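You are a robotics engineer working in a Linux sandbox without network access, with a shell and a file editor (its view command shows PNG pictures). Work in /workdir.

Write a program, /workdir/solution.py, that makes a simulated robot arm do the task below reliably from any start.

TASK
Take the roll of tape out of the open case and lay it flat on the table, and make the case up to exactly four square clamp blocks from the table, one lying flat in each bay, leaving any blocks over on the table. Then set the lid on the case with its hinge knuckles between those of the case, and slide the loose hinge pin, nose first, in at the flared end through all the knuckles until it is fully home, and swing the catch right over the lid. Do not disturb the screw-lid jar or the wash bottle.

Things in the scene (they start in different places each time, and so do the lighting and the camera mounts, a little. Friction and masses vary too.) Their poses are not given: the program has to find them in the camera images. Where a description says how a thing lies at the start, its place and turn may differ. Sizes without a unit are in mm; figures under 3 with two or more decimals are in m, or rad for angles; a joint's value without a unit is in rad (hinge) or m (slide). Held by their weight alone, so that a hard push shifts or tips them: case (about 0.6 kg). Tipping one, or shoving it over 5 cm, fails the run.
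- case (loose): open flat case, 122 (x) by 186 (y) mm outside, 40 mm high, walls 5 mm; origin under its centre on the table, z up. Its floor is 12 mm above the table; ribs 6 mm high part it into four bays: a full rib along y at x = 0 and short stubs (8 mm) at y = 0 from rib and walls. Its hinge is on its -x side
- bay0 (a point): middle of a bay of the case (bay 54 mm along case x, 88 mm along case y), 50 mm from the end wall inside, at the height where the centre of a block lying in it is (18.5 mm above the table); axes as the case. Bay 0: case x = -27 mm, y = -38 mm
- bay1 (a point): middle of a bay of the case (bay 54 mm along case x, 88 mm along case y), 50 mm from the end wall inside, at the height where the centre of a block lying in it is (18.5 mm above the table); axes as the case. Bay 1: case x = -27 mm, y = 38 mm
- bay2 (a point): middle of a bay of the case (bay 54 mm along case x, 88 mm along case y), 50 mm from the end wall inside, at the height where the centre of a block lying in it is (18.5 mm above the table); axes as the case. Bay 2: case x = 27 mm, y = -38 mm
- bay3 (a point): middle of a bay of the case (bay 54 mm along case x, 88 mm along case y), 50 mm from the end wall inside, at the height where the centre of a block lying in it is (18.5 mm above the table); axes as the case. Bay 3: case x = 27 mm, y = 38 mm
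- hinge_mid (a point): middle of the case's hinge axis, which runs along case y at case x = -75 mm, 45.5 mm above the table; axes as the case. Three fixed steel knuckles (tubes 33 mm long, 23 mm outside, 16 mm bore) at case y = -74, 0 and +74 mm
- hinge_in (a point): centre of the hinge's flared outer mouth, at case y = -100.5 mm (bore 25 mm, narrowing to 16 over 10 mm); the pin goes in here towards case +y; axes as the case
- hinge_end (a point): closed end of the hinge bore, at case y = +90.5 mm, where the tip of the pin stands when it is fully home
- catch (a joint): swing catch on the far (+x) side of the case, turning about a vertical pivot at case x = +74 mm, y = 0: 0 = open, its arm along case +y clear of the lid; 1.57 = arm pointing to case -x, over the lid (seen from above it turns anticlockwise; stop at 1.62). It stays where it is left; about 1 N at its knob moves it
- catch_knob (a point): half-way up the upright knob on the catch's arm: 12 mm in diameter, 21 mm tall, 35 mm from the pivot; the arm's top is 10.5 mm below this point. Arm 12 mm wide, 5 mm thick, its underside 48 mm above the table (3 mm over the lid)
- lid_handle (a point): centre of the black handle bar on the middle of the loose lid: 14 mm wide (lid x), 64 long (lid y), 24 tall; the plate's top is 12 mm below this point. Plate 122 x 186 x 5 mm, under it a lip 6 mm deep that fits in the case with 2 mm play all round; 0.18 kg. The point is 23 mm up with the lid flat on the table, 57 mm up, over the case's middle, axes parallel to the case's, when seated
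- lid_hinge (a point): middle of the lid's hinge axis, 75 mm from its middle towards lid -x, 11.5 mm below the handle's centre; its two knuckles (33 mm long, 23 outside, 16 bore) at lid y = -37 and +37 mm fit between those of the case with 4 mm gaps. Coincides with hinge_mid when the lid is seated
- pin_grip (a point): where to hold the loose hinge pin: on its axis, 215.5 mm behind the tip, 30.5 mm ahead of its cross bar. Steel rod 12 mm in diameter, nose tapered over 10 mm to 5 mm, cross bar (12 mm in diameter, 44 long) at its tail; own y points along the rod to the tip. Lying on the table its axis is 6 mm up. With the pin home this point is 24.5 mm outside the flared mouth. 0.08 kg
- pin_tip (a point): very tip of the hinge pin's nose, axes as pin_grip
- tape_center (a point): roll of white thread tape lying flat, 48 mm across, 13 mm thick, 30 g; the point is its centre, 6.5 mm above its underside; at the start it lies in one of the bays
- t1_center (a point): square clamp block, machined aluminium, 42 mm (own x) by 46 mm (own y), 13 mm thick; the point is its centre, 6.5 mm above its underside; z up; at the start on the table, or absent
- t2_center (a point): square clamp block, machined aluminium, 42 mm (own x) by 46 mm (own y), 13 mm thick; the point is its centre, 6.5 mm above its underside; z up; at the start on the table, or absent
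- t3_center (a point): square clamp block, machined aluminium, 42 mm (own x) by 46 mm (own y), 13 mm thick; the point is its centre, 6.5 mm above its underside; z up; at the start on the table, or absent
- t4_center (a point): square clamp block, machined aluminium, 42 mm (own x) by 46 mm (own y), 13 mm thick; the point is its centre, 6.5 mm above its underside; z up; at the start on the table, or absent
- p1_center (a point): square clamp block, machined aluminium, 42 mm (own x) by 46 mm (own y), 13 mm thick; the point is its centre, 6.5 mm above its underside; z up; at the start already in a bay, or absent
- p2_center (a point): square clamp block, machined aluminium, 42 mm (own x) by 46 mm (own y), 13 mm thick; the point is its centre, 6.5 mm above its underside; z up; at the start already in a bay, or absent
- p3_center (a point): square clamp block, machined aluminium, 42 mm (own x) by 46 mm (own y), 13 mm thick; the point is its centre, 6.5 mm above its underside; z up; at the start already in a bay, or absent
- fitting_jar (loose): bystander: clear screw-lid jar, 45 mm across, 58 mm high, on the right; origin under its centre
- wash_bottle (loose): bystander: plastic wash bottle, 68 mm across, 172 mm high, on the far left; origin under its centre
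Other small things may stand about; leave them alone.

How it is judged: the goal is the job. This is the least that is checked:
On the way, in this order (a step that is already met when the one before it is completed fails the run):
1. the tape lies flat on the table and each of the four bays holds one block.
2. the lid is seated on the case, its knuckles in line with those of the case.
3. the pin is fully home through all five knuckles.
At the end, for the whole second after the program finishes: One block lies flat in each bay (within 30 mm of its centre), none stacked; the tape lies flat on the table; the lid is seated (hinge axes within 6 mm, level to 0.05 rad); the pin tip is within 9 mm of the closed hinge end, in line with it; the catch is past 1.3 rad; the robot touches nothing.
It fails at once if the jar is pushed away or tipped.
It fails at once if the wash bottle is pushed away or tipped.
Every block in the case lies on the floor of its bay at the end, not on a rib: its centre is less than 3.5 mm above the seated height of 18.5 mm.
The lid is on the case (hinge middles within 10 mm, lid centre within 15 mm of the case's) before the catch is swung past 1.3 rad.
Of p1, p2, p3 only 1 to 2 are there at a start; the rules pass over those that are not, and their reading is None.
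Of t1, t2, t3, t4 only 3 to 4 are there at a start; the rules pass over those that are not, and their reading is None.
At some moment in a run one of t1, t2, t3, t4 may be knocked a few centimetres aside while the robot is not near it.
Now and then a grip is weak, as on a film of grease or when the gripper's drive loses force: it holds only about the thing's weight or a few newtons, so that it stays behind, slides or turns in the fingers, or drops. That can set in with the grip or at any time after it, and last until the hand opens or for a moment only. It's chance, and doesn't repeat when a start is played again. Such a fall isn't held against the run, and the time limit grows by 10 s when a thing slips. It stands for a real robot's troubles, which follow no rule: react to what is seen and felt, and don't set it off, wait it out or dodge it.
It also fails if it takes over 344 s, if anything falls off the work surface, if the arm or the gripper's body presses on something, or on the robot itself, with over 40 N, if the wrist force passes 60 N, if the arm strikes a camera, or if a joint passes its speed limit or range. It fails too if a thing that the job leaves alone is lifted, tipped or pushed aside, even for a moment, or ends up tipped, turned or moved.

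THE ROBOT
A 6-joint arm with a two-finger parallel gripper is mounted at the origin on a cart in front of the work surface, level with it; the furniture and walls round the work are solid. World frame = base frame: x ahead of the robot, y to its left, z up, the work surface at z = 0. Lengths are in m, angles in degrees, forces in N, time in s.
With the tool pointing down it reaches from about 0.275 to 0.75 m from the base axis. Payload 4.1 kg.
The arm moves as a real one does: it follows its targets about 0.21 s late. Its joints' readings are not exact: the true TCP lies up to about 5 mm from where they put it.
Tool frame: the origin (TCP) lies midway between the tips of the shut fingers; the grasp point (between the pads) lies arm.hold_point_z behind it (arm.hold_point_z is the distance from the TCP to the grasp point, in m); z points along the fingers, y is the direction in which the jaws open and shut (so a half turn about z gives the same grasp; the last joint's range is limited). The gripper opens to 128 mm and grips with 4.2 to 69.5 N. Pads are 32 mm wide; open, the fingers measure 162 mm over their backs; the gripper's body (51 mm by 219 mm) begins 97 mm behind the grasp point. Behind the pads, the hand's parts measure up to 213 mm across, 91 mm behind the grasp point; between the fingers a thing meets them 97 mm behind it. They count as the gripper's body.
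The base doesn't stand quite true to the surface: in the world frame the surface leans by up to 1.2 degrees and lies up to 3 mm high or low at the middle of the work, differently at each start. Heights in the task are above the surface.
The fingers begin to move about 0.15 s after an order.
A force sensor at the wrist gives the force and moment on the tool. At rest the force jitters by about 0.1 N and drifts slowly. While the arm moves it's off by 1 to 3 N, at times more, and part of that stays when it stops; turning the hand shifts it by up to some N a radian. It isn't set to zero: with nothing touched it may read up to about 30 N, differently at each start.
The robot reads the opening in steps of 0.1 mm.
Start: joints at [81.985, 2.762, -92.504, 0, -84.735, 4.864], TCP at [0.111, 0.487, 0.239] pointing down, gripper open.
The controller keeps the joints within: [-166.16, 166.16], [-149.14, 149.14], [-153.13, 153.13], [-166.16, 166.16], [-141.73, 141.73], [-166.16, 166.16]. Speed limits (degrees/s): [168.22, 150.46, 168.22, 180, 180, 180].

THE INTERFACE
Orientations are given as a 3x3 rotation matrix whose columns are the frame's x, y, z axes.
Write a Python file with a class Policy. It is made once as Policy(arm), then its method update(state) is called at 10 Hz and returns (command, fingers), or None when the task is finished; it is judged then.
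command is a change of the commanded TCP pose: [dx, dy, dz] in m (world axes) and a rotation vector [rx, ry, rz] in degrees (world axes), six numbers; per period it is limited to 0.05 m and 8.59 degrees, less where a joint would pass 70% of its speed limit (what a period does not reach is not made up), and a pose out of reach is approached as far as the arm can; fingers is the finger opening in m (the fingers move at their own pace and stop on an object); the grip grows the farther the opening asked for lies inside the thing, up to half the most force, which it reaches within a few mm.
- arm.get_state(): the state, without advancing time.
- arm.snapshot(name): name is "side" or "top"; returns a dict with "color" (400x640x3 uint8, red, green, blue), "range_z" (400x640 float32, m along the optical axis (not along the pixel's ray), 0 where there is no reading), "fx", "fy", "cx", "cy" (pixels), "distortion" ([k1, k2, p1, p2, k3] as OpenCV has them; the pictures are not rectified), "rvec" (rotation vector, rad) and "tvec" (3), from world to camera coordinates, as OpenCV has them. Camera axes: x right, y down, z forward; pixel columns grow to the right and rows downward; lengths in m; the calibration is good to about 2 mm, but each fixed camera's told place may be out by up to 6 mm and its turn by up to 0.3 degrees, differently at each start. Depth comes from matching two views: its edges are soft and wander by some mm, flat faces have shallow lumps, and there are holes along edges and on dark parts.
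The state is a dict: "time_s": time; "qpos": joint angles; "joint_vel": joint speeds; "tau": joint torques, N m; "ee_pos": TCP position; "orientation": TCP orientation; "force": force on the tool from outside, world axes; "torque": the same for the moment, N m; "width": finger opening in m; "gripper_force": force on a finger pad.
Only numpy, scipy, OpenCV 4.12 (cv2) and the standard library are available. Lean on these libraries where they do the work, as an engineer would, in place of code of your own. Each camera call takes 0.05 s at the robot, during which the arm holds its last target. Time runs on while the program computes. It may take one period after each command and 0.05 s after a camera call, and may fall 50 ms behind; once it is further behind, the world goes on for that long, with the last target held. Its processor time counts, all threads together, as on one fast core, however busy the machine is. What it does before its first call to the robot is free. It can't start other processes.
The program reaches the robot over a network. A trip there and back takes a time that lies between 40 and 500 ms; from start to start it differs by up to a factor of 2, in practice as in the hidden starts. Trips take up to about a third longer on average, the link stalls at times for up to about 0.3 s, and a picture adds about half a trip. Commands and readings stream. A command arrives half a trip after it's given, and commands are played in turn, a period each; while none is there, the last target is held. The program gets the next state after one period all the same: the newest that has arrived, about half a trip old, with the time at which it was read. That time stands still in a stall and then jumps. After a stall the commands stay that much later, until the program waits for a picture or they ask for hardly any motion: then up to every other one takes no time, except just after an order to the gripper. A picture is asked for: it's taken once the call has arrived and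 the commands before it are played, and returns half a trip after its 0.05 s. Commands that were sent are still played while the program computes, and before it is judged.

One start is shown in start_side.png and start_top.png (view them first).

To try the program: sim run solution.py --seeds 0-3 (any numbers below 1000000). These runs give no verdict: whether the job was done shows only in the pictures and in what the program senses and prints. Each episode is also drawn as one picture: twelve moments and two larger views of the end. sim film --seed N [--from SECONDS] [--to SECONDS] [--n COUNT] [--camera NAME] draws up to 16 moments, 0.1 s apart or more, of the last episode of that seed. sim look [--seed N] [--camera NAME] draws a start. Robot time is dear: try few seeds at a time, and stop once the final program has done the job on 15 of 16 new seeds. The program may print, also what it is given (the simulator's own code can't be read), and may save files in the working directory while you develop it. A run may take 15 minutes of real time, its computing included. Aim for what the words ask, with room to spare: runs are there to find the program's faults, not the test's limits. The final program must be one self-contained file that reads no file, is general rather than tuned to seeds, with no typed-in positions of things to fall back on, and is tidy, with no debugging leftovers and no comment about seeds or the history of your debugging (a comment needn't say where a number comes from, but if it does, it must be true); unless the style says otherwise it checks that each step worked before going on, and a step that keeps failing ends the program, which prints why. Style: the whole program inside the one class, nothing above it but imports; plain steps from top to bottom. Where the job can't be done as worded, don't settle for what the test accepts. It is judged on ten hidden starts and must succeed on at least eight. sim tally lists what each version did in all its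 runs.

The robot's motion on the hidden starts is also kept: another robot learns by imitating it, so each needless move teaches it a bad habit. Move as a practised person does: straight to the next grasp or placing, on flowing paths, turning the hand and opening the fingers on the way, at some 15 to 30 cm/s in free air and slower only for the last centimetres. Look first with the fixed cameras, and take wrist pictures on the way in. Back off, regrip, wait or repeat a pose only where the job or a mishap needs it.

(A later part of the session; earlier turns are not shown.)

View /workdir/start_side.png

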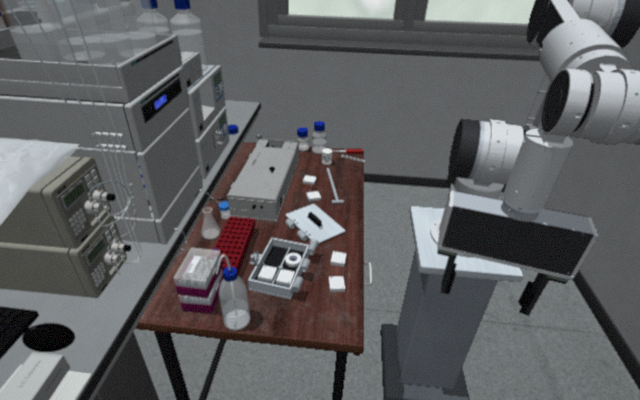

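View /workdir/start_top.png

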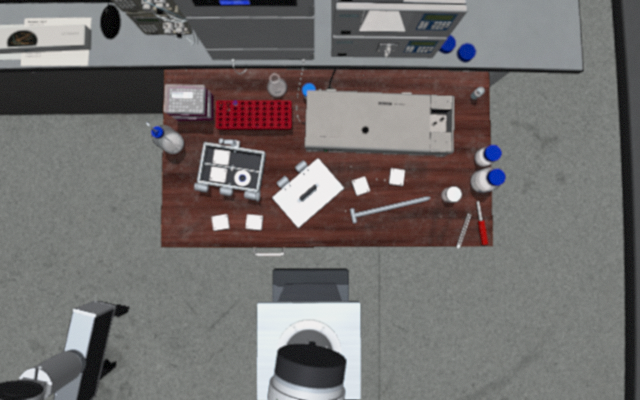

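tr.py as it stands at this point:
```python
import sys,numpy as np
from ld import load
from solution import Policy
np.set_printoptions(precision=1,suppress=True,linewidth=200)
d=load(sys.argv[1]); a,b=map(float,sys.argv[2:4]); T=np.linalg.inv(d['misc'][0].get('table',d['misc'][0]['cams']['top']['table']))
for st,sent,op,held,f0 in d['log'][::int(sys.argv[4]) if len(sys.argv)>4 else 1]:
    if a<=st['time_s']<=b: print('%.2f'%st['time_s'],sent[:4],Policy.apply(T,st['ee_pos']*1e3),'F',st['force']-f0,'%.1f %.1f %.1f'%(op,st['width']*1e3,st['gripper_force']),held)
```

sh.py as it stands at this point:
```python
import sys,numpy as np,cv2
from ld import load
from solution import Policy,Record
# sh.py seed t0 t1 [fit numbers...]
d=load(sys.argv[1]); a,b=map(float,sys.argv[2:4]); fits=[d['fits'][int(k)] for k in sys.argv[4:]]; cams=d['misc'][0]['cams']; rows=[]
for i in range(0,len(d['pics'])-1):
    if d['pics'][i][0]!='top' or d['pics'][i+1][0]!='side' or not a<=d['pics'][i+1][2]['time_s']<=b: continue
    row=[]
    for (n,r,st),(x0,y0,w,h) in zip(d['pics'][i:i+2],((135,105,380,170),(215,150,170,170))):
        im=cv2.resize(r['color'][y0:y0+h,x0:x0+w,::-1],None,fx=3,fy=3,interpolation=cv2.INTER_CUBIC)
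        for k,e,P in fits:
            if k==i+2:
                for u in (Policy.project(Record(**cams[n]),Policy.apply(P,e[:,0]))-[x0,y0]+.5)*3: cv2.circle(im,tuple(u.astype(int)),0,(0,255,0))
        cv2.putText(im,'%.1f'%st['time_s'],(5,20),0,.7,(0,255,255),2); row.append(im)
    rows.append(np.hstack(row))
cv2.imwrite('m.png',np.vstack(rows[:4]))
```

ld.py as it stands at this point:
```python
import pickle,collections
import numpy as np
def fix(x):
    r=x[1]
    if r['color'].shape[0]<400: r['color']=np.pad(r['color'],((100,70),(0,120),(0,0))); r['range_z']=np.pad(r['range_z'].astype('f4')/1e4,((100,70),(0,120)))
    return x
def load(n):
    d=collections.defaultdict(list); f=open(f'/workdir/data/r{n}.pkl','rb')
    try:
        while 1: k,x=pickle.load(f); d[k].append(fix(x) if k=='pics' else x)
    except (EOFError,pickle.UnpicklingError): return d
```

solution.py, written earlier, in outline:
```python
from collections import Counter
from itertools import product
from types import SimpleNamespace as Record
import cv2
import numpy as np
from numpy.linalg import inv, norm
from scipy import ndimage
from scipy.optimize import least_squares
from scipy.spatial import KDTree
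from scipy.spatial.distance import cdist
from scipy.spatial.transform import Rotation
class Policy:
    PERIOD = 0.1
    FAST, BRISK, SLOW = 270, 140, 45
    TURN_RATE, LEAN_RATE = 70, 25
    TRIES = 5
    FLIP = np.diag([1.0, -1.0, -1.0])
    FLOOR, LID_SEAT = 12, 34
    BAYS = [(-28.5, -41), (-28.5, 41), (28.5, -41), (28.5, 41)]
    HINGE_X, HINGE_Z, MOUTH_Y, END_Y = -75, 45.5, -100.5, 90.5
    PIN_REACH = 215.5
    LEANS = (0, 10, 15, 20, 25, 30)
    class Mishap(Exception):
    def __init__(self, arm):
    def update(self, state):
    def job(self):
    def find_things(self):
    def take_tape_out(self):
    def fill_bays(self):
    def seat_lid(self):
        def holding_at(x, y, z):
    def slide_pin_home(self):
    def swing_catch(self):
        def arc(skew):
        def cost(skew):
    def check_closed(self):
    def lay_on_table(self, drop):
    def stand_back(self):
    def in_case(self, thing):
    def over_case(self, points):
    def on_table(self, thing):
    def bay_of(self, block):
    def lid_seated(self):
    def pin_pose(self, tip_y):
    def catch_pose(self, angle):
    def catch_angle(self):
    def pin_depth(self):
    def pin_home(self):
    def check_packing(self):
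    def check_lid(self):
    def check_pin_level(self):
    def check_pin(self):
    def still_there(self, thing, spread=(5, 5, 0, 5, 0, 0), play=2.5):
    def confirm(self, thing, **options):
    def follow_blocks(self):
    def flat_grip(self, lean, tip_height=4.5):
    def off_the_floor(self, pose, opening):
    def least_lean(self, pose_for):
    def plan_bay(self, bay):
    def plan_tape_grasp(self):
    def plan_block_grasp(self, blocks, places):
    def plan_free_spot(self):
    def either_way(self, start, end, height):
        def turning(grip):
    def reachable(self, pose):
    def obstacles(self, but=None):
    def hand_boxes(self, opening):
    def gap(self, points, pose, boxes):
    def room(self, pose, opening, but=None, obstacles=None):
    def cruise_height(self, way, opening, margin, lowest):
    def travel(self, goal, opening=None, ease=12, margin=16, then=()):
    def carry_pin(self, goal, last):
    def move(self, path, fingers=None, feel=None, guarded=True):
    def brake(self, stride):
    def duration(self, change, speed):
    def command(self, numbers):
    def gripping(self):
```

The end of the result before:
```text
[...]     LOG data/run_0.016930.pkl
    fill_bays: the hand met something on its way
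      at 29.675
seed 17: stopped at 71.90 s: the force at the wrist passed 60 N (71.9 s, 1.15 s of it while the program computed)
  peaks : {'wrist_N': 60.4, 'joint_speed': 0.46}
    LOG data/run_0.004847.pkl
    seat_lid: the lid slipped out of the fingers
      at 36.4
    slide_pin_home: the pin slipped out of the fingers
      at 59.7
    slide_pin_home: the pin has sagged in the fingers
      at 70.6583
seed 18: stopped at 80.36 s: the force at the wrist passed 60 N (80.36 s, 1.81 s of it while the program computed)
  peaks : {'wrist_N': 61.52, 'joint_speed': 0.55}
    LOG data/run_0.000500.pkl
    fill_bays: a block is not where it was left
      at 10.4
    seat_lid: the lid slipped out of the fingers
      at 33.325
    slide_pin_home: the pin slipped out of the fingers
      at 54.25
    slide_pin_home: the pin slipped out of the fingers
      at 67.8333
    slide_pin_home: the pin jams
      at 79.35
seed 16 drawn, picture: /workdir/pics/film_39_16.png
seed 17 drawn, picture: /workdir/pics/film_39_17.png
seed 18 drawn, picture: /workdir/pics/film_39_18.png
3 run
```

```bash
cd /workdir && for n in 16 17 18; do cp data/r$n.pkl data/r93$n.pkl; done; grep -v "sight_hand" data/r16.txt | tail -42; python3 tr.py 16 25 31; python3 sh.py 16 20 31
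```

View /workdir/m.png

```text
0.0 FOUND block [378.  187.2   0.    0.4   0.    0. ] [-111.1 -115.7    0.     3.5    0.     0. ]
0.0 FOUND block [ 511.7 -243.3    0.   114.7    0.     0. ] [  45.6 -538.3    0.   117.8    0.     0. ]
0.0 FOUND block [ 544.3 -321.3    0.   169.2    0.     0. ] [  82.4 -614.5    0.   172.3    0.     0. ]
0.0 FOUND block [446.5 131.9   0.  118.    0.    0. ] [ -39.7 -167.1    0.   121.1    0.     0. ]
0.0 FOUND block [525.3 331.3  12.   -1.4   0.    0. ] [28.2 36.2 12.   1.7  0.   0. ]
6.0 GRIP tape [520.8 264.8  12.5  -3.1   0.    0. ] catch 2.0
6.7  w 45.86 F 34.85 in_hand [-0.3  0.  -5.5  2.9  0.   0. ] [-0.7  0.3  6.6]
8.8 RELEASE [552.1 139.3   1.4  -3.1   0.    0. ] w 46.21 F 22.08 short 0
9.5  force [0. 0. 0.]
9.5  #5 still_there block d [ 0.6 -1.3  0.   2.2  0.   0. ] incase [-110.4 -116.9    0.     5.7    0.     0. ] sup 0.97 shown 0.84 err 0.27 
9.5  #6 still_there block d [ 0.4 -0.3  0.  -0.   0.   0. ] incase [  45.7 -537.8    0.   117.8    0.     0. ] sup 1.0 shown 1.95 err 0.26 
9.5  #7 still_there block d [ 0.2  0.   0.  -0.2  0.   0. ] incase [  82.2 -614.4    0.   172.1    0.     0. ] sup 1.0 shown 1.34 err 0.13 
9.5  #8 still_there block d [-0.2  0.   0.  -0.8  0.   0. ] incase [ -39.6 -167.3    0.   120.3    0.     0. ] sup 0.95 shown 2.0 err 0.18 
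12.0 GRIP block [379.6 193.1   0.1   0.4   0.    0. ] catch 2.0
12.7  w 45.75 F 34.75 in_hand [-0.1  0.  -4.1  0.   0.   0. ] [-0.6 -0.1  5.3]
12.7  #10 follow_case  d [-0.7 -0.4  0.  -0.4  0.   0. ] incase [-0.7 -0.4  0.  -0.4  0.   0. ] sup 0.97 shown 1.98 err 0.22 
12.7  #11 still_there tape d [-0.1  0.4  0.  -0.   0.  -0. ] incase [  63.4 -159.7    0.     2.9    0.    -0. ] sup 1.0 shown 2.0 err 0.12 
12.7  #12 still_there block d [-0.8 -1.4  0.  -1.3  0.   0. ] incase [27.4 34.8 12.   0.4  0.   0. ] sup 1.0 shown 2.0 err 0.18 
15.0 RELEASE [466.3 263.1  12.1  -3.1   0.    0. ] w 45.86 F 14.64 short 0
15.7  force [0. 0. 0.]
15.7  #14 still_there block d [ 0.  -0.1  0.  -0.1  0.   0. ] incase [  45.7 -538.2    0.   117.7    0.     0. ] sup 1.0 shown 1.0 err 0.06 
15.7  #15 still_there block d [ 0.2 -0.2  0.   0.4  0.   0. ] incase [  82.2 -614.2    0.   172.7    0.     0. ] sup 1.0 shown 1.53 err 0.27 
15.7  #16 still_there block d [-0.1 -0.1  0.  -0.1  0.   0. ] incase [ -39.6 -167.2    0.   121.     0.     0. ] sup 1.0 shown 1.26 err 0.09 
18.0 GRIP block [448.3 137.4   0.2  28.    0.    0. ] catch 2.0
18.7  w 41.77 F 34.71 in_hand [ 0.3  0.  -4.3 90.   0.   0. ] [-0.6  0.3  4.4]
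18.7  #18 follow_case  d [-0.3 -0.5  0.   0.1  0.   0. ] incase [-0.3 -0.5  0.   0.1  0.   0. ] sup 0.97 shown 1.52 err 0.26 
18.7  #19 still_there tape d [-0.1  0.4  0.  -0.   0.  -0. ] incase [  63.4 -159.6    0.     2.9    0.    -0. ] sup 1.0 shown 2.0 err 0.11 
18.7  #20 still_there block d [ 0.2  0.3  0.  -0.1  0.   0. ] incase [-28.4 -40.5  12.   -0.1   0.    0. ] sup 1.0 shown 1.0 err 0.12 
18.7  #21 still_there block d [0.2 0.4 0.  0.7 0.  0. ] incase [27.6 35.2 12.   1.1  0.   0. ] sup 1.0 shown 2.0 err 0.19 
20.8 RELEASE [523.  260.2  12.   -3.1   0.    0. ] w 41.89 F 14.08 short 0
21.5  force [0. 0. 0.]
21.5  #23 still_there block d [ 0.  -0.1  0.  -0.   0.   0. ] incase [  45.7 -538.2    0.   117.8    0.     0. ] sup 1.0 shown 1.0 err 0.06 
21.5  #24 still_there block d [ 0.  -0.   0.   0.1  0.   0. ] incase [  82.4 -614.5    0.   172.4    0.     0. ] sup 1.0 shown 1.0 err 0.06 
24.9 GRIP block [ 514.6 -238.9    0.8  -65.3    0.     0. ] catch 2.0
25.6  w 45.51 F 34.73 in_hand [  -3.     0.    -3.7 -180.     0.     0. ] [-0.4  1.   5.1]
25.6  #26 follow_case  d [-0.2 -0.3  0.   0.2  0.   0. ] incase [-0.2 -0.3  0.   0.2  0.   0. ] sup 0.97 shown 2.0 err 0.24 
25.6  #27 still_there tape d [-0.1  0.5  0.  -0.   0.  -0. ] incase [  63.4 -159.6    0.     2.9    0.    -0. ] sup 1.0 shown 2.0 err 0.1 
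25.6  #28 still_there block d [-0.   0.3 -0.  -0.1  0.   0. ] incase [-28.4 -40.2  12.   -0.1   0.    0. ] sup 1.0 shown 2.0 err 0.16 
25.6  #29 still_there block d [ 0.5  0.6  0.  -0.1  0.   0. ] incase [ 28.2 -40.7  12.   89.9  -0.    0. ] sup 1.0 shown 2.0 err 0.16 
25.6  #30 still_there block d [-0.   0.1  0.   0.2  0.   0. ] incase [27.6 35.3 12.   1.3  0.   0. ] sup 1.0 shown 2.0 err 0.19 
29.7 MISHAP the hand met something on its way
30.6 RELEASE [473.2 343.8   0.9  -3.2  -0.1   0. ] w 45.86 F 24.15 short 0
25.05 [ 514.6 -238.9    1.   -65.3] [ 514.8 -238.6    2.5] F [ 0.1  0.4 -0.2] 36.0 70.0 0.0 block
25.77 [ 514.6 -238.9    2.6  -65.3] [ 514.7 -239.     1. ] F [-0.5  1.3  7.3] 36.0 45.5 34.7 block
25.88 [ 514.6 -238.9    7.6  -65.3] [ 514.7 -239.     1. ] F [-0.6  1.4  7.4] 36.0 45.5 34.7 block
25.98 [ 514.6 -238.9   16.6  -65.3] [ 514.7 -239.     1. ] F [-0.4  1.2  7.5] 36.0 45.5 34.7 block
26.08 [ 514.6 -238.9   29.   -65.3] [ 514.7 -239.     1. ] F [-0.5  1.2  7.4] 36.0 45.5 34.7 block
26.18 [ 514.6 -238.2   42.4  -65.2] [ 514.2 -238.9    1.2] F [ 0.7  0.1 -0.9] 36.0 45.5 34.7 block
26.28 [ 514.2 -233.8   54.1  -64.7] [ 512.7 -238.4    3.6] F [ 0.3 -0.  -1.3] 36.0 45.5 34.7 block
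26.38 [ 513.4 -222.4   62.2  -63.5] [ 512.7 -238.5   10.9] F [ 0.6  1.2 -1.7] 36.0 45.5 34.7 block
26.48 [ 512.1 -203.    66.1  -61.5] [ 513.7 -239.1   21.4] F [ 0.3  0.9 -0.8] 36.0 45.5 34.7 block
26.58 [ 510.3 -178.2   67.1  -58.8] [ 514.9 -239.2   36.1] F [ 0.1  0.8 -0.6] 36.0 45.5 34.7 block
26.68 [ 508.4 -151.4   67.1  -56. ] [ 515.5 -236.3   48.5] F [ 0.3 -0.  -0.1] 36.0 45.5 34.7 block
26.78 [ 506.5 -124.5   67.   -53.1] [ 515.6 -227.8   58. ] F [ 0.9 -0.5  0.5] 36.0 45.5 34.7 block
26.88 [504.6 -97.6  66.9 -50.2] [ 514.3 -212.5   63.4] F [ 1.1 -0.2  0.7] 36.0 45.5 34.7 block
26.98 [502.7 -70.6  66.8 -47.4] [ 512.1 -193.5   65.4] F [-0.2 -0.5 -0.2] 36.0 45.5 34.7 block
27.08 [500.8 -43.7  66.7 -44.5] [ 509.1 -166.8   66.4] F [ 0.7  0.4 -1.2] 36.0 45.5 34.7 block
27.18 [498.9 -16.8  66.6 -41.6] [ 507.3 -142.8   66.8] F [ 0.5 -0.2 -1.7] 36.0 45.5 34.7 block
27.28 [497.   10.2  66.5 -38.8] [ 505.2 -113.9   67. ] F [-0.5  0.7 -1.5] 36.0 45.5 34.7 block
27.38 [495.1  37.1  66.5 -35.9] [503.3 -87.1  67. ] F [-0.9  0.4 -0.5] 36.0 45.5 34.7 block
27.48 [493.2  64.   66.4 -33. ] [501.5 -62.5  67. ] F [ 0.4  1.3 -1.6] 36.0 45.5 34.7 block
27.57 [491.3  91.   66.3 -30.1] [499.5 -35.7  66.9] F [0.5 0.1 0.7] 36.0 45.5 34.7 block
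27.68 [489.3 117.9  66.2 -27.3] [497.6  -8.9  66.8] F [-0.3  1.1 -0.8] 36.0 45.5 34.7 block
27.78 [487.4 144.8  66.1 -24.4] [495.5  20.1  66.7] F [ 0.5 -0.7 -0.6] 36.0 45.5 34.7 block
27.88 [485.5 171.8  66.  -21.5] [493.6  44.7  66.7] F [ 0.5  0.7 -0.5] 36.0 45.5 34.7 block
27.98 [483.6 198.7  65.9 -18.7] [491.3  73.7  66.6] F [ 0.4  1.3 -0.8] 36.0 45.5 34.7 block
28.08 [481.7 225.6  65.9 -15.8] [489.7 100.6  66.6] F [ 0.6  0.5 -1.6] 36.0 45.5 34.7 block
28.18 [479.8 252.5  65.8 -12.9] [487.9 127.5  66.6] F [-0.3  0.  -0.9] 36.0 45.5 34.7 block
28.28 [477.9 279.4  65.7 -10.1] [485.9 154.3  66.5] F [ 0.   1.7 -0.1] 36.0 45.5 34.7 block
28.38 [476.1 304.8  64.8  -7.4] [484.1 178.9  66.4] F [ 0.1  1.  -0.7] 36.0 45.5 34.7 block
28.47 [474.7 325.3  61.4  -5.2] [482.3 203.5  66.4] F [-0.9  0.7  0.3] 36.0 45.5 34.7 block
28.58 [473.7 338.2  54.1  -3.8] [480.  234.9  66.3] F [ 0.4  0.6 -1.7] 45.3 45.5 34.7 block
28.68 [473.3 343.7  43.4  -3.2] [478.1 261.6  66.2] F [-0.5  0.1 -0.7] 45.3 45.5 34.7 block
28.78 [473.2 344.9  32.3  -3.1] [476.4 287.7  65.6] F [0.6 0.5 0.4] 45.3 45.5 34.7 block
28.88 [473.2 344.9  23.3  -3.1] [475.1 310.9  63.4] F [ 0.1  1.1 -0.3] 45.3 45.5 34.7 block
28.98 [473.2 344.9  17.3  -3.1] [473.8 326.9  58.7] F [ 0.1  0.8 -0.6] 45.3 45.6 21.7 block
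29.08 [473.2 344.9  13.9  -3.1] [473.3 337.9  49.1] F [-0.6  1.4 -0.2] 45.3 45.7 18.5 block
29.18 [473.2 344.9  12.1  -3.1] [472.7 341.4  38.2] F [0.1 0.6 0.1] 45.3 45.7 18.5 block
29.27 [473.2 344.9  11.5  -3.1] [472.6 342.2  30. ] F [ 0.3  0.6 -1. ] 45.3 45.7 18.5 block
29.38 [473.2 344.9  11.4  -3.1] [472.6 342.7  21.4] F [-0.3 -0.  -0.6] 45.3 45.7 18.5 block
29.48 [473.2 344.9  11.4  -3.1] [472.9 343.4  17.1] F [-0.4 -0.1 -0.7] 45.3 45.7 18.5 block
29.57 [473.2 343.8  15.1  -3.2] [473.2 343.8  15.1] F [-4.  -3.3 36.7] 45.3 45.7 19.5 block
29.68 [473.2 343.8  15.   -3.2] [473.9 344.5  15.1] F [-4.2 -3.7 25.6] 45.3 45.7 19.2 block
29.78 [473.2 343.8  14.2  -3.2] [474.2 344.8  15.1] F [-5.1 -5.2 31.9] 45.3 45.7 19.3 block
29.88 [473.2 343.8  11.8  -3.2] [474.2 344.8  15.1] F [-5.4 -5.4 32.4] 45.3 45.7 19.3 block
29.98 [473.2 343.8   8.1  -3.2] [474.2 344.8  15.2] F [-0.  -2.6  9.5] 45.3 45.7 19.0 block
30.08 [473.2 343.8   4.3  -3.2] [474.2 344.8  15.3] F [ 1.6 -0.4  5.3] 45.3 45.7 19.0 block
30.18 [473.2 343.8   1.9  -3.2] [474.2 344.8  15.3] F [ 1.7 -0.2  5.7] 45.3 45.7 19.0 block
30.28 [473.2 343.8   1.   -3.2] [474.2 344.9  15.1] F [-3.5 -2.2 28.7] 45.3 45.7 19.3 block
30.38 [473.2 343.8   0.9  -3.2] [474.5 344.9  14.4] F [-5.9 -5.8 38.4] 45.3 45.7 20.6 block
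30.48 [473.2 343.8   0.9  -3.2] [475.1 345.   11.9] F [-5.9 -8.2 44. ] 45.3 45.9 23.0 block
30.58 [473.2 343.8   0.9  -3.2] [475.6 345.    9.2] F [-3.7 -8.8 46.2] 53.9 45.9 24.1
```

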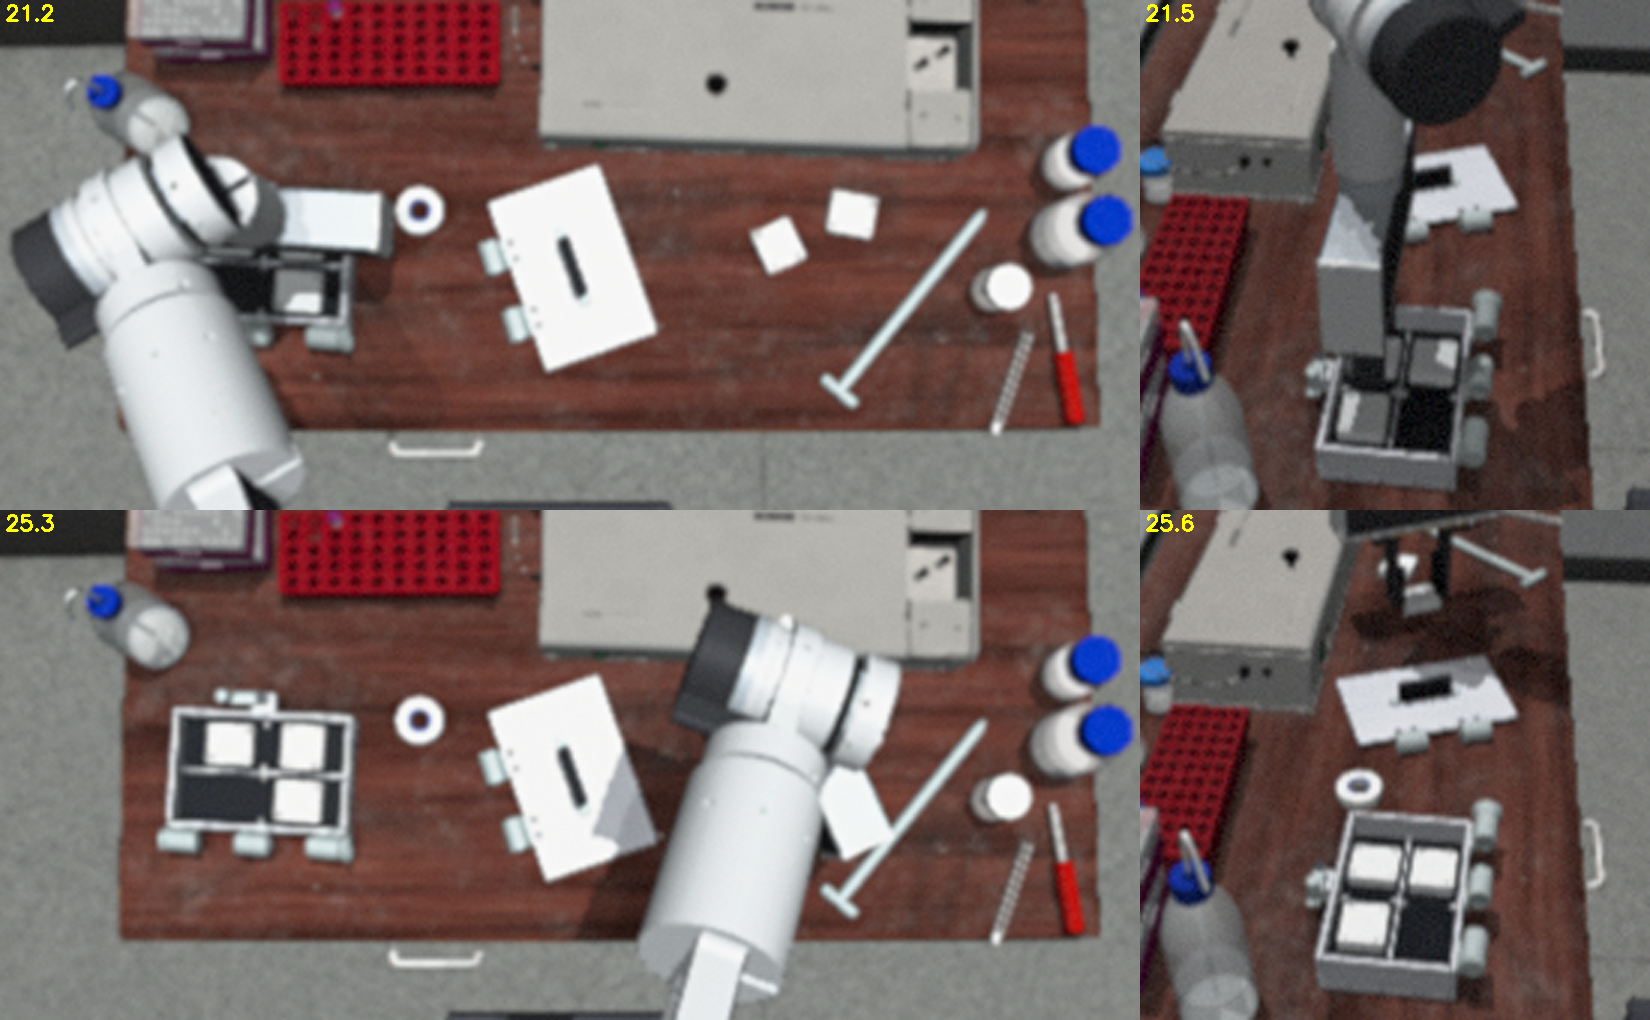

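```bash
cd /workdir && grep "sight_hand\|align" data/r16.txt; sim film --seed 16 --from 25.6 --to 29.6 --n 9 --camera side; python3 - <<'P'
from ld import load
import cv2,numpy as np
from solution import Policy,Record
d=load(16); cams=d['misc'][0]['cams']; k,e,P=d['fits'][25]
row=[]
for (n,r,st) in d['pics'][k-2:k]:
    u=Policy.project(Record(**cams[n]),Policy.apply(P,e[:,0])); c=u.mean(0).astype(int); x0,y0=c[0]-55,max(c[1]-45,90)
    im=cv2.resize(r['color'][y0:y0+110,x0:x0+110,::-1],None,fx=7,fy=7,interpolation=cv2.INTER_CUBIC)
    for q in (u-[x0,y0]+.5)*7: cv2.circle(im,tuple(q.astype(int)),1,(0,255,0))
    row.append(im)
cv2.imwrite('m.png',np.hstack(row))
P
```

View /workdir/m.png

```text
0.0  #0 align_cameras  d [5.5 5.4 0.  0.1 0.  0. ] incase [5.5 5.4 0.  0.1 0.  0. ] sup 0.95 shown 1.0 err 0.34 
0.0  #1 sight_hand  d [-5.2 -1.6  2.6  0.   0.   0. ] incase [-393.2  160.8  240.7   80.3    0.    -0.7] sup 0.86 shown 1.16 err 0.36 [0.2 0.2 0.2]
4.5  #2 sight_hand  d [-2.5 -1.1  2.8 -0.1  0.   0. ] incase [ 22.9 -37.5  65.4  -0.1  -0.   -0.1] sup 0.98 shown 0.32 err 0.19 [0.3 0.7 0.9]
6.7  #3 sight_hand  d [ 0.4 -0.1 -0.  -0.2  0.   0. ] incase [ 26.4 -36.6  18.   -0.2   0.   -0. ] sup 0.99 shown 0.32 err 0.2 [0.4 0.7 1. ]
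9.5  #4 sight_hand  d [-0.2  0.4 -0.5  0.1  0.   0. ] incase [  63.8 -159.9    6.2    0.1    0.    -0. ] sup 0.99 shown 0.32 err 0.24 [0.4 0.8 1.1]
12.7  #9 sight_hand  d [ 0.1  0.9 -0.7 -0.4  0.   0. ] incase [-110.9 -114.6    4.     3.1    0.    -0. ] sup 0.94 shown 0.33 err 0.28 [0.3 0.7 1.1]
15.7  #13 sight_hand  d [ 0.1  0.1  0.2 -0.2  0.   0. ] incase [-28.5 -40.8  16.8  -0.2   0.    0. ] sup 0.98 shown 0.31 err 0.2 [0.3 0.7 1. ]
18.7  #17 sight_hand  d [-0.3  2.4 -0.4 -0.1  0.   0. ] incase [ -40.9 -165.3    4.4   31.    -0.    -0. ] sup 0.81 shown 0.75 err 0.34 [0.4 1.  0.8]
21.5  #22 sight_hand  d [ 0.1 -0.2  0.7 -0.1  0.   0. ] incase [ 28.5 -41.3  17.6  -0.1  -0.   -0. ] sup 0.94 shown 0.34 err 0.25 [0.4 0.7 1. ]
25.6  #25 sight_hand  d [ 3.3 -2.3 -0.8 -0.7  0.   0. ] incase [  45.3 -542.4    3.8  -62.9    0.    -0. ] sup 0.97 shown 0.78 err 0.2 [0.4 0.7 0.5]
picture: /workdir/pics/part_1_16.png
```

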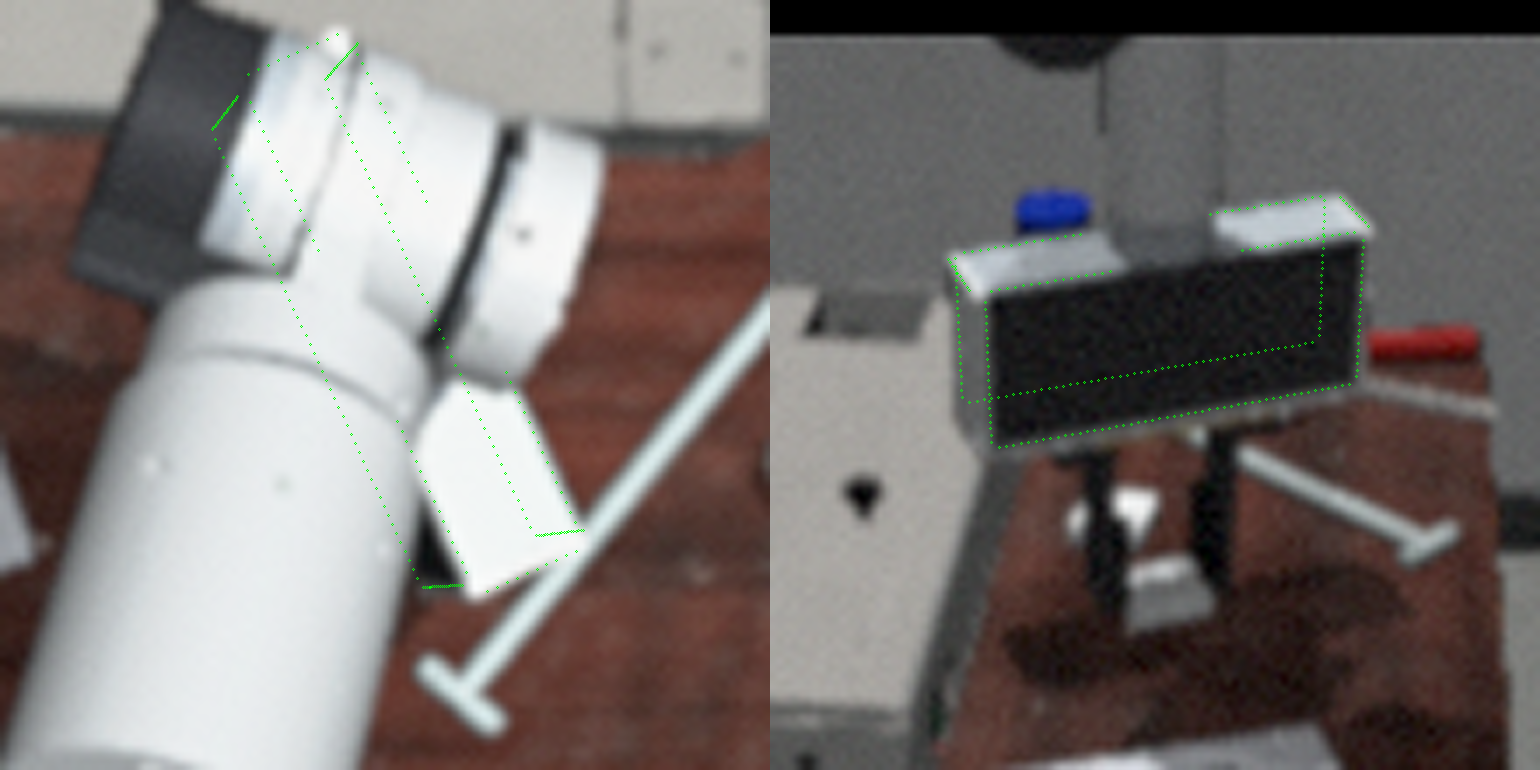

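```bash
cd /workdir && cat > tips.py <<'P'
from ld import load
import cv2,sys,re,numpy as np
from solution import Policy,Record
ims=[]
for n in sys.argv[1:]:
    d=load(n); cams=d['misc'][0]['cams']; T=d['txt']
    for i,l in enumerate(T):
        if 'GRIP block' in l and 'sight_hand' in T[i+1] and 'in_hand' in T[i+2]:
            k,e,P=d['fits'][int(re.search(r'#(\d+)',T[i+1])[1])]
            w=T[i+2].split()[2]; ih=np.array(re.search(r'\[(.*?)\]',T[i+2])[1].split(),float)
            print(n,l[:60],w,ih[:4],T[i+1].split('incase')[0][-36:])
            if P[1,3]>-100: continue
            nm,r,st=d['pics'][k-1]; cam=Record(**cams[nm]); c=Policy.project(cam,P[:3,3])[0].astype(int); x0,y0=c-22; Z=11
            im=cv2.resize(r['color'][y0:y0+40,x0:x0+44,::-1],None,fx=Z,fy=Z,interpolation=cv2.INTER_CUBIC); im=(255*(im/255)**.55).astype('u1')
            def poly(Q,pts,col): cv2.polylines(im,[((Policy.project(cam,Policy.apply(Q,pts))-[x0,y0]+.5)*Z).astype(int)],True,col)
            for s in(1,-1): poly(P,[(a,s*(float(w)/2+b),0) for a,b in((16,0),(16,14),(-16,14),(-16,0))],(0,255,0))
            for z in(0,13): poly(P@Policy.frame(*ih),[(21,23,z),(21,-23,z),(-21,-23,z),(-21,23,z)],(0,0,255))
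            cv2.putText(im,n+' '+w,(5,20),0,.7,(0,255,255),2); ims.append(im)
while len(ims)%3: ims.append(ims[0]*0)
cv2.imwrite('m.png',np.vstack([np.hstack(ims[i:i+3]) for i in range(0,len(ims),3)][:3]))
P
python3 tips.py 16 5 6 8 14 15 17 18 12
```

View /workdir/m.png

View /workdir/pics/part_1_16.png

```text
16 12.0 GRIP block [379.6 193.1   0.1   0.4   0.    0. ] catch  45.75 [-0.1  0.  -4.1  0. ]   d [ 0.1  0.9 -0.7 -0.4  0.   0. ] 
16 18.0 GRIP block [448.3 137.4   0.2  28.    0.    0. ] catch  41.77 [ 0.3  0.  -4.3 90. ]   d [-0.3  2.4 -0.4 -0.1  0.   0. ] 
16 24.9 GRIP block [ 514.6 -238.9    0.8  -65.3    0.     0. ]  45.51 [  -3.     0.    -3.7 -180. ]   d [ 3.3 -2.3 -0.8 -0.7  0.   0. ] 
5 13.9 GRIP block [435.7 149.5   1.4   6.4   0.    0. ] catch  41.77 [ 0.1  0.  -3.9 90. ]   d [-0.1  1.  -1.3 -0.3  0.   0. ] 
5 20.5 GRIP block [376.2 273.8   1.6  25.1   0.    0. ] catch  41.77 [ 0.2  0.  -4.  90. ]   d [-0.2  0.8 -0.8  0.1  0.   0. ] 
5 28.4 GRIP block [ 504.2 -195.4    2.5   67.5    0.     0. ]  45.63 [ 1.4  0.  -4.2  0. ]   d [-1.6  1.1 -0.4 -0.1  0.   0. ] 
6 25.4 GRIP block [ 519.5 -131.    -2.6  -68.5    0.     0. ]  45.63 [  -0.2    0.    -4.7 -180. ]   d [ 0.2  0.2  0.2 -0.2  0.   0. ] 
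6 33.9 GRIP block [ 495.1 -302.5   -2.6   49.7    0.     0. ]  45.63 [ 0.3  0.  -4.2  0. ]   d [-0.4  0.6 -0.4  0.   0.  -0. ] 
8 12.2 GRIP block [374.7 349.4  -1.7   7.6   0.    0. ] catch  41.77 [ 0.5  0.  -4.  90. ]   d [-0.8  0.1 -1.  -0.3  0.   0. ] 
8 18.8 GRIP block [410.3 134.   -2.1  17.2   0.    0. ] catch  41.77 [ 3.3  0.  -2.9 90. ]   d [-4.2  1.6 -2.8  0.1  0.   0. ] 
8 25.7 GRIP block [ 518.6 -187.     0.1  -65.9    0.     0. ]  45.63 [  -1.8    0.    -4.9 -180. ]   d [ 2.1 -1.6  0.5 -0.7  0.   0. ] 
14 23.1 GRIP block [439.2 219.    2.   22.1   0.    0. ] catch  45.75 [ 0.1  0.  -4.4  0. ]   d [-0.1  0.8 -0.2  0.6  0.   0. ] 
14 38.8 GRIP block [401.3 312.9   1.9  -1.1   0.    0. ] catch  41.77 [-0.2  0.  -4.4 90. ]   d [ 0.3  0.3 -1.4  0.3  0.   0. ] 
14 47.2 GRIP block [424.  269.3   2.1 -39.8   0.    0. ] catch  45.75 [-1.0e-01  0.0e+00 -4.9e+00 -1.8e+02] t_hand  d [0.4 0.8 0.9 0.1 0.  0. ] 
14 55.8 GRIP block [ 484.9 -349.7    2.7  -50.8    0.     0. ]  45.63 [  -1.5    0.    -6.  -180. ]   d [ 1.6  1.3  1.6 -1.   0.   0. ] 
15 22.1 GRIP block [429.9 144.9  -0.3  -9.6   0.    0. ] catch  41.77 [ 0.3  0.  -4.6 90. ]   d [-0.5  1.   0.2 -0.1  0.   0. ] 
15 28.7 GRIP block [428.8 145.8  -0.4  -8.4   0.    0. ] catch  41.77 [ 0.   0.  -4.6 90. ]   d [-0.   0.4  0.3 -0.2  0.   0. ] 
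15 35.1 GRIP block [370.9 361.3  -1.   29.3   0.    0. ] catch  41.77 [-0.  0. -4. 90.]   d [ 0.1  1.  -0.7  0.4  0.   0. ] 
15 45.3 GRIP block [ 530.5 -333.1   -0.1   11.9    0.     0. ]  41.65 [ 2.3  0.  -4.  90. ]   d [-2.5  0.7 -0.7 -0.2  0.   0. ] 
17 15.1 GRIP block [392.5 220.7   0.6 -21.4   0.    0. ] catch  45.75 [   0.3    0.    -4.2 -180. ]   d [-0.4  1.1 -0.4 -0.5  0.   0. ] 
17 22.2 GRIP block [ 460.8 -177.7    0.9   53.6    0.     0. ]  45.75 [ 1.4  0.  -4.9  0. ]   d [-1.6  1.   0.4 -0.1  0.   0. ] 
18 15.9 GRIP block [363.6 178.    3.1   5.7   0.    0. ] catch  41.89 [   0.2    0.    -4.1 -180. ]   d [-0.2  1.8 -0.9  0.1  0.   0. ] 
18 22.6 GRIP block [492.7  72.5   4.  -53.4   0.    0. ] catch  45.75 [ 1.0e-01  0.0e+00 -4.7e+00 -1.8e+02]   d [-0.2 -0.2  0.2 -0.1  0.   0. ] 
12 17.2 GRIP block [420.5 173.2   1.6   9.    0.    0. ] catch  45.75 [ 0.3  0.  -4.9  0. ]   d [-0.3  2.2  0.8 -0.2  0.   0. ] 
12 25.2 GRIP block [420.2 175.6   1.1   8.5   0.    0. ] catch  45.75 [ 0.1  0.  -4.6  0. ]   d [-0.2  0.4  0.5 -0.1  0.   0. ] 
12 32.8 GRIP block [ 510.8 -240.     6.     6.2    0.   -20. ]  41.65 [-4.8  0.  -4.7 90. ]   d [-3.5 -1.  -3.  -0.3  0.  -0. ] 
12 43.5 GRIP block [553.2  59.4   6.6 -87.6   0.  -20. ] catch  45.28 [  -7.9    0.    -6.9 -180. ]   d [ 0.2 -0.1  0.3 -0.3  0.   0. ]
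```

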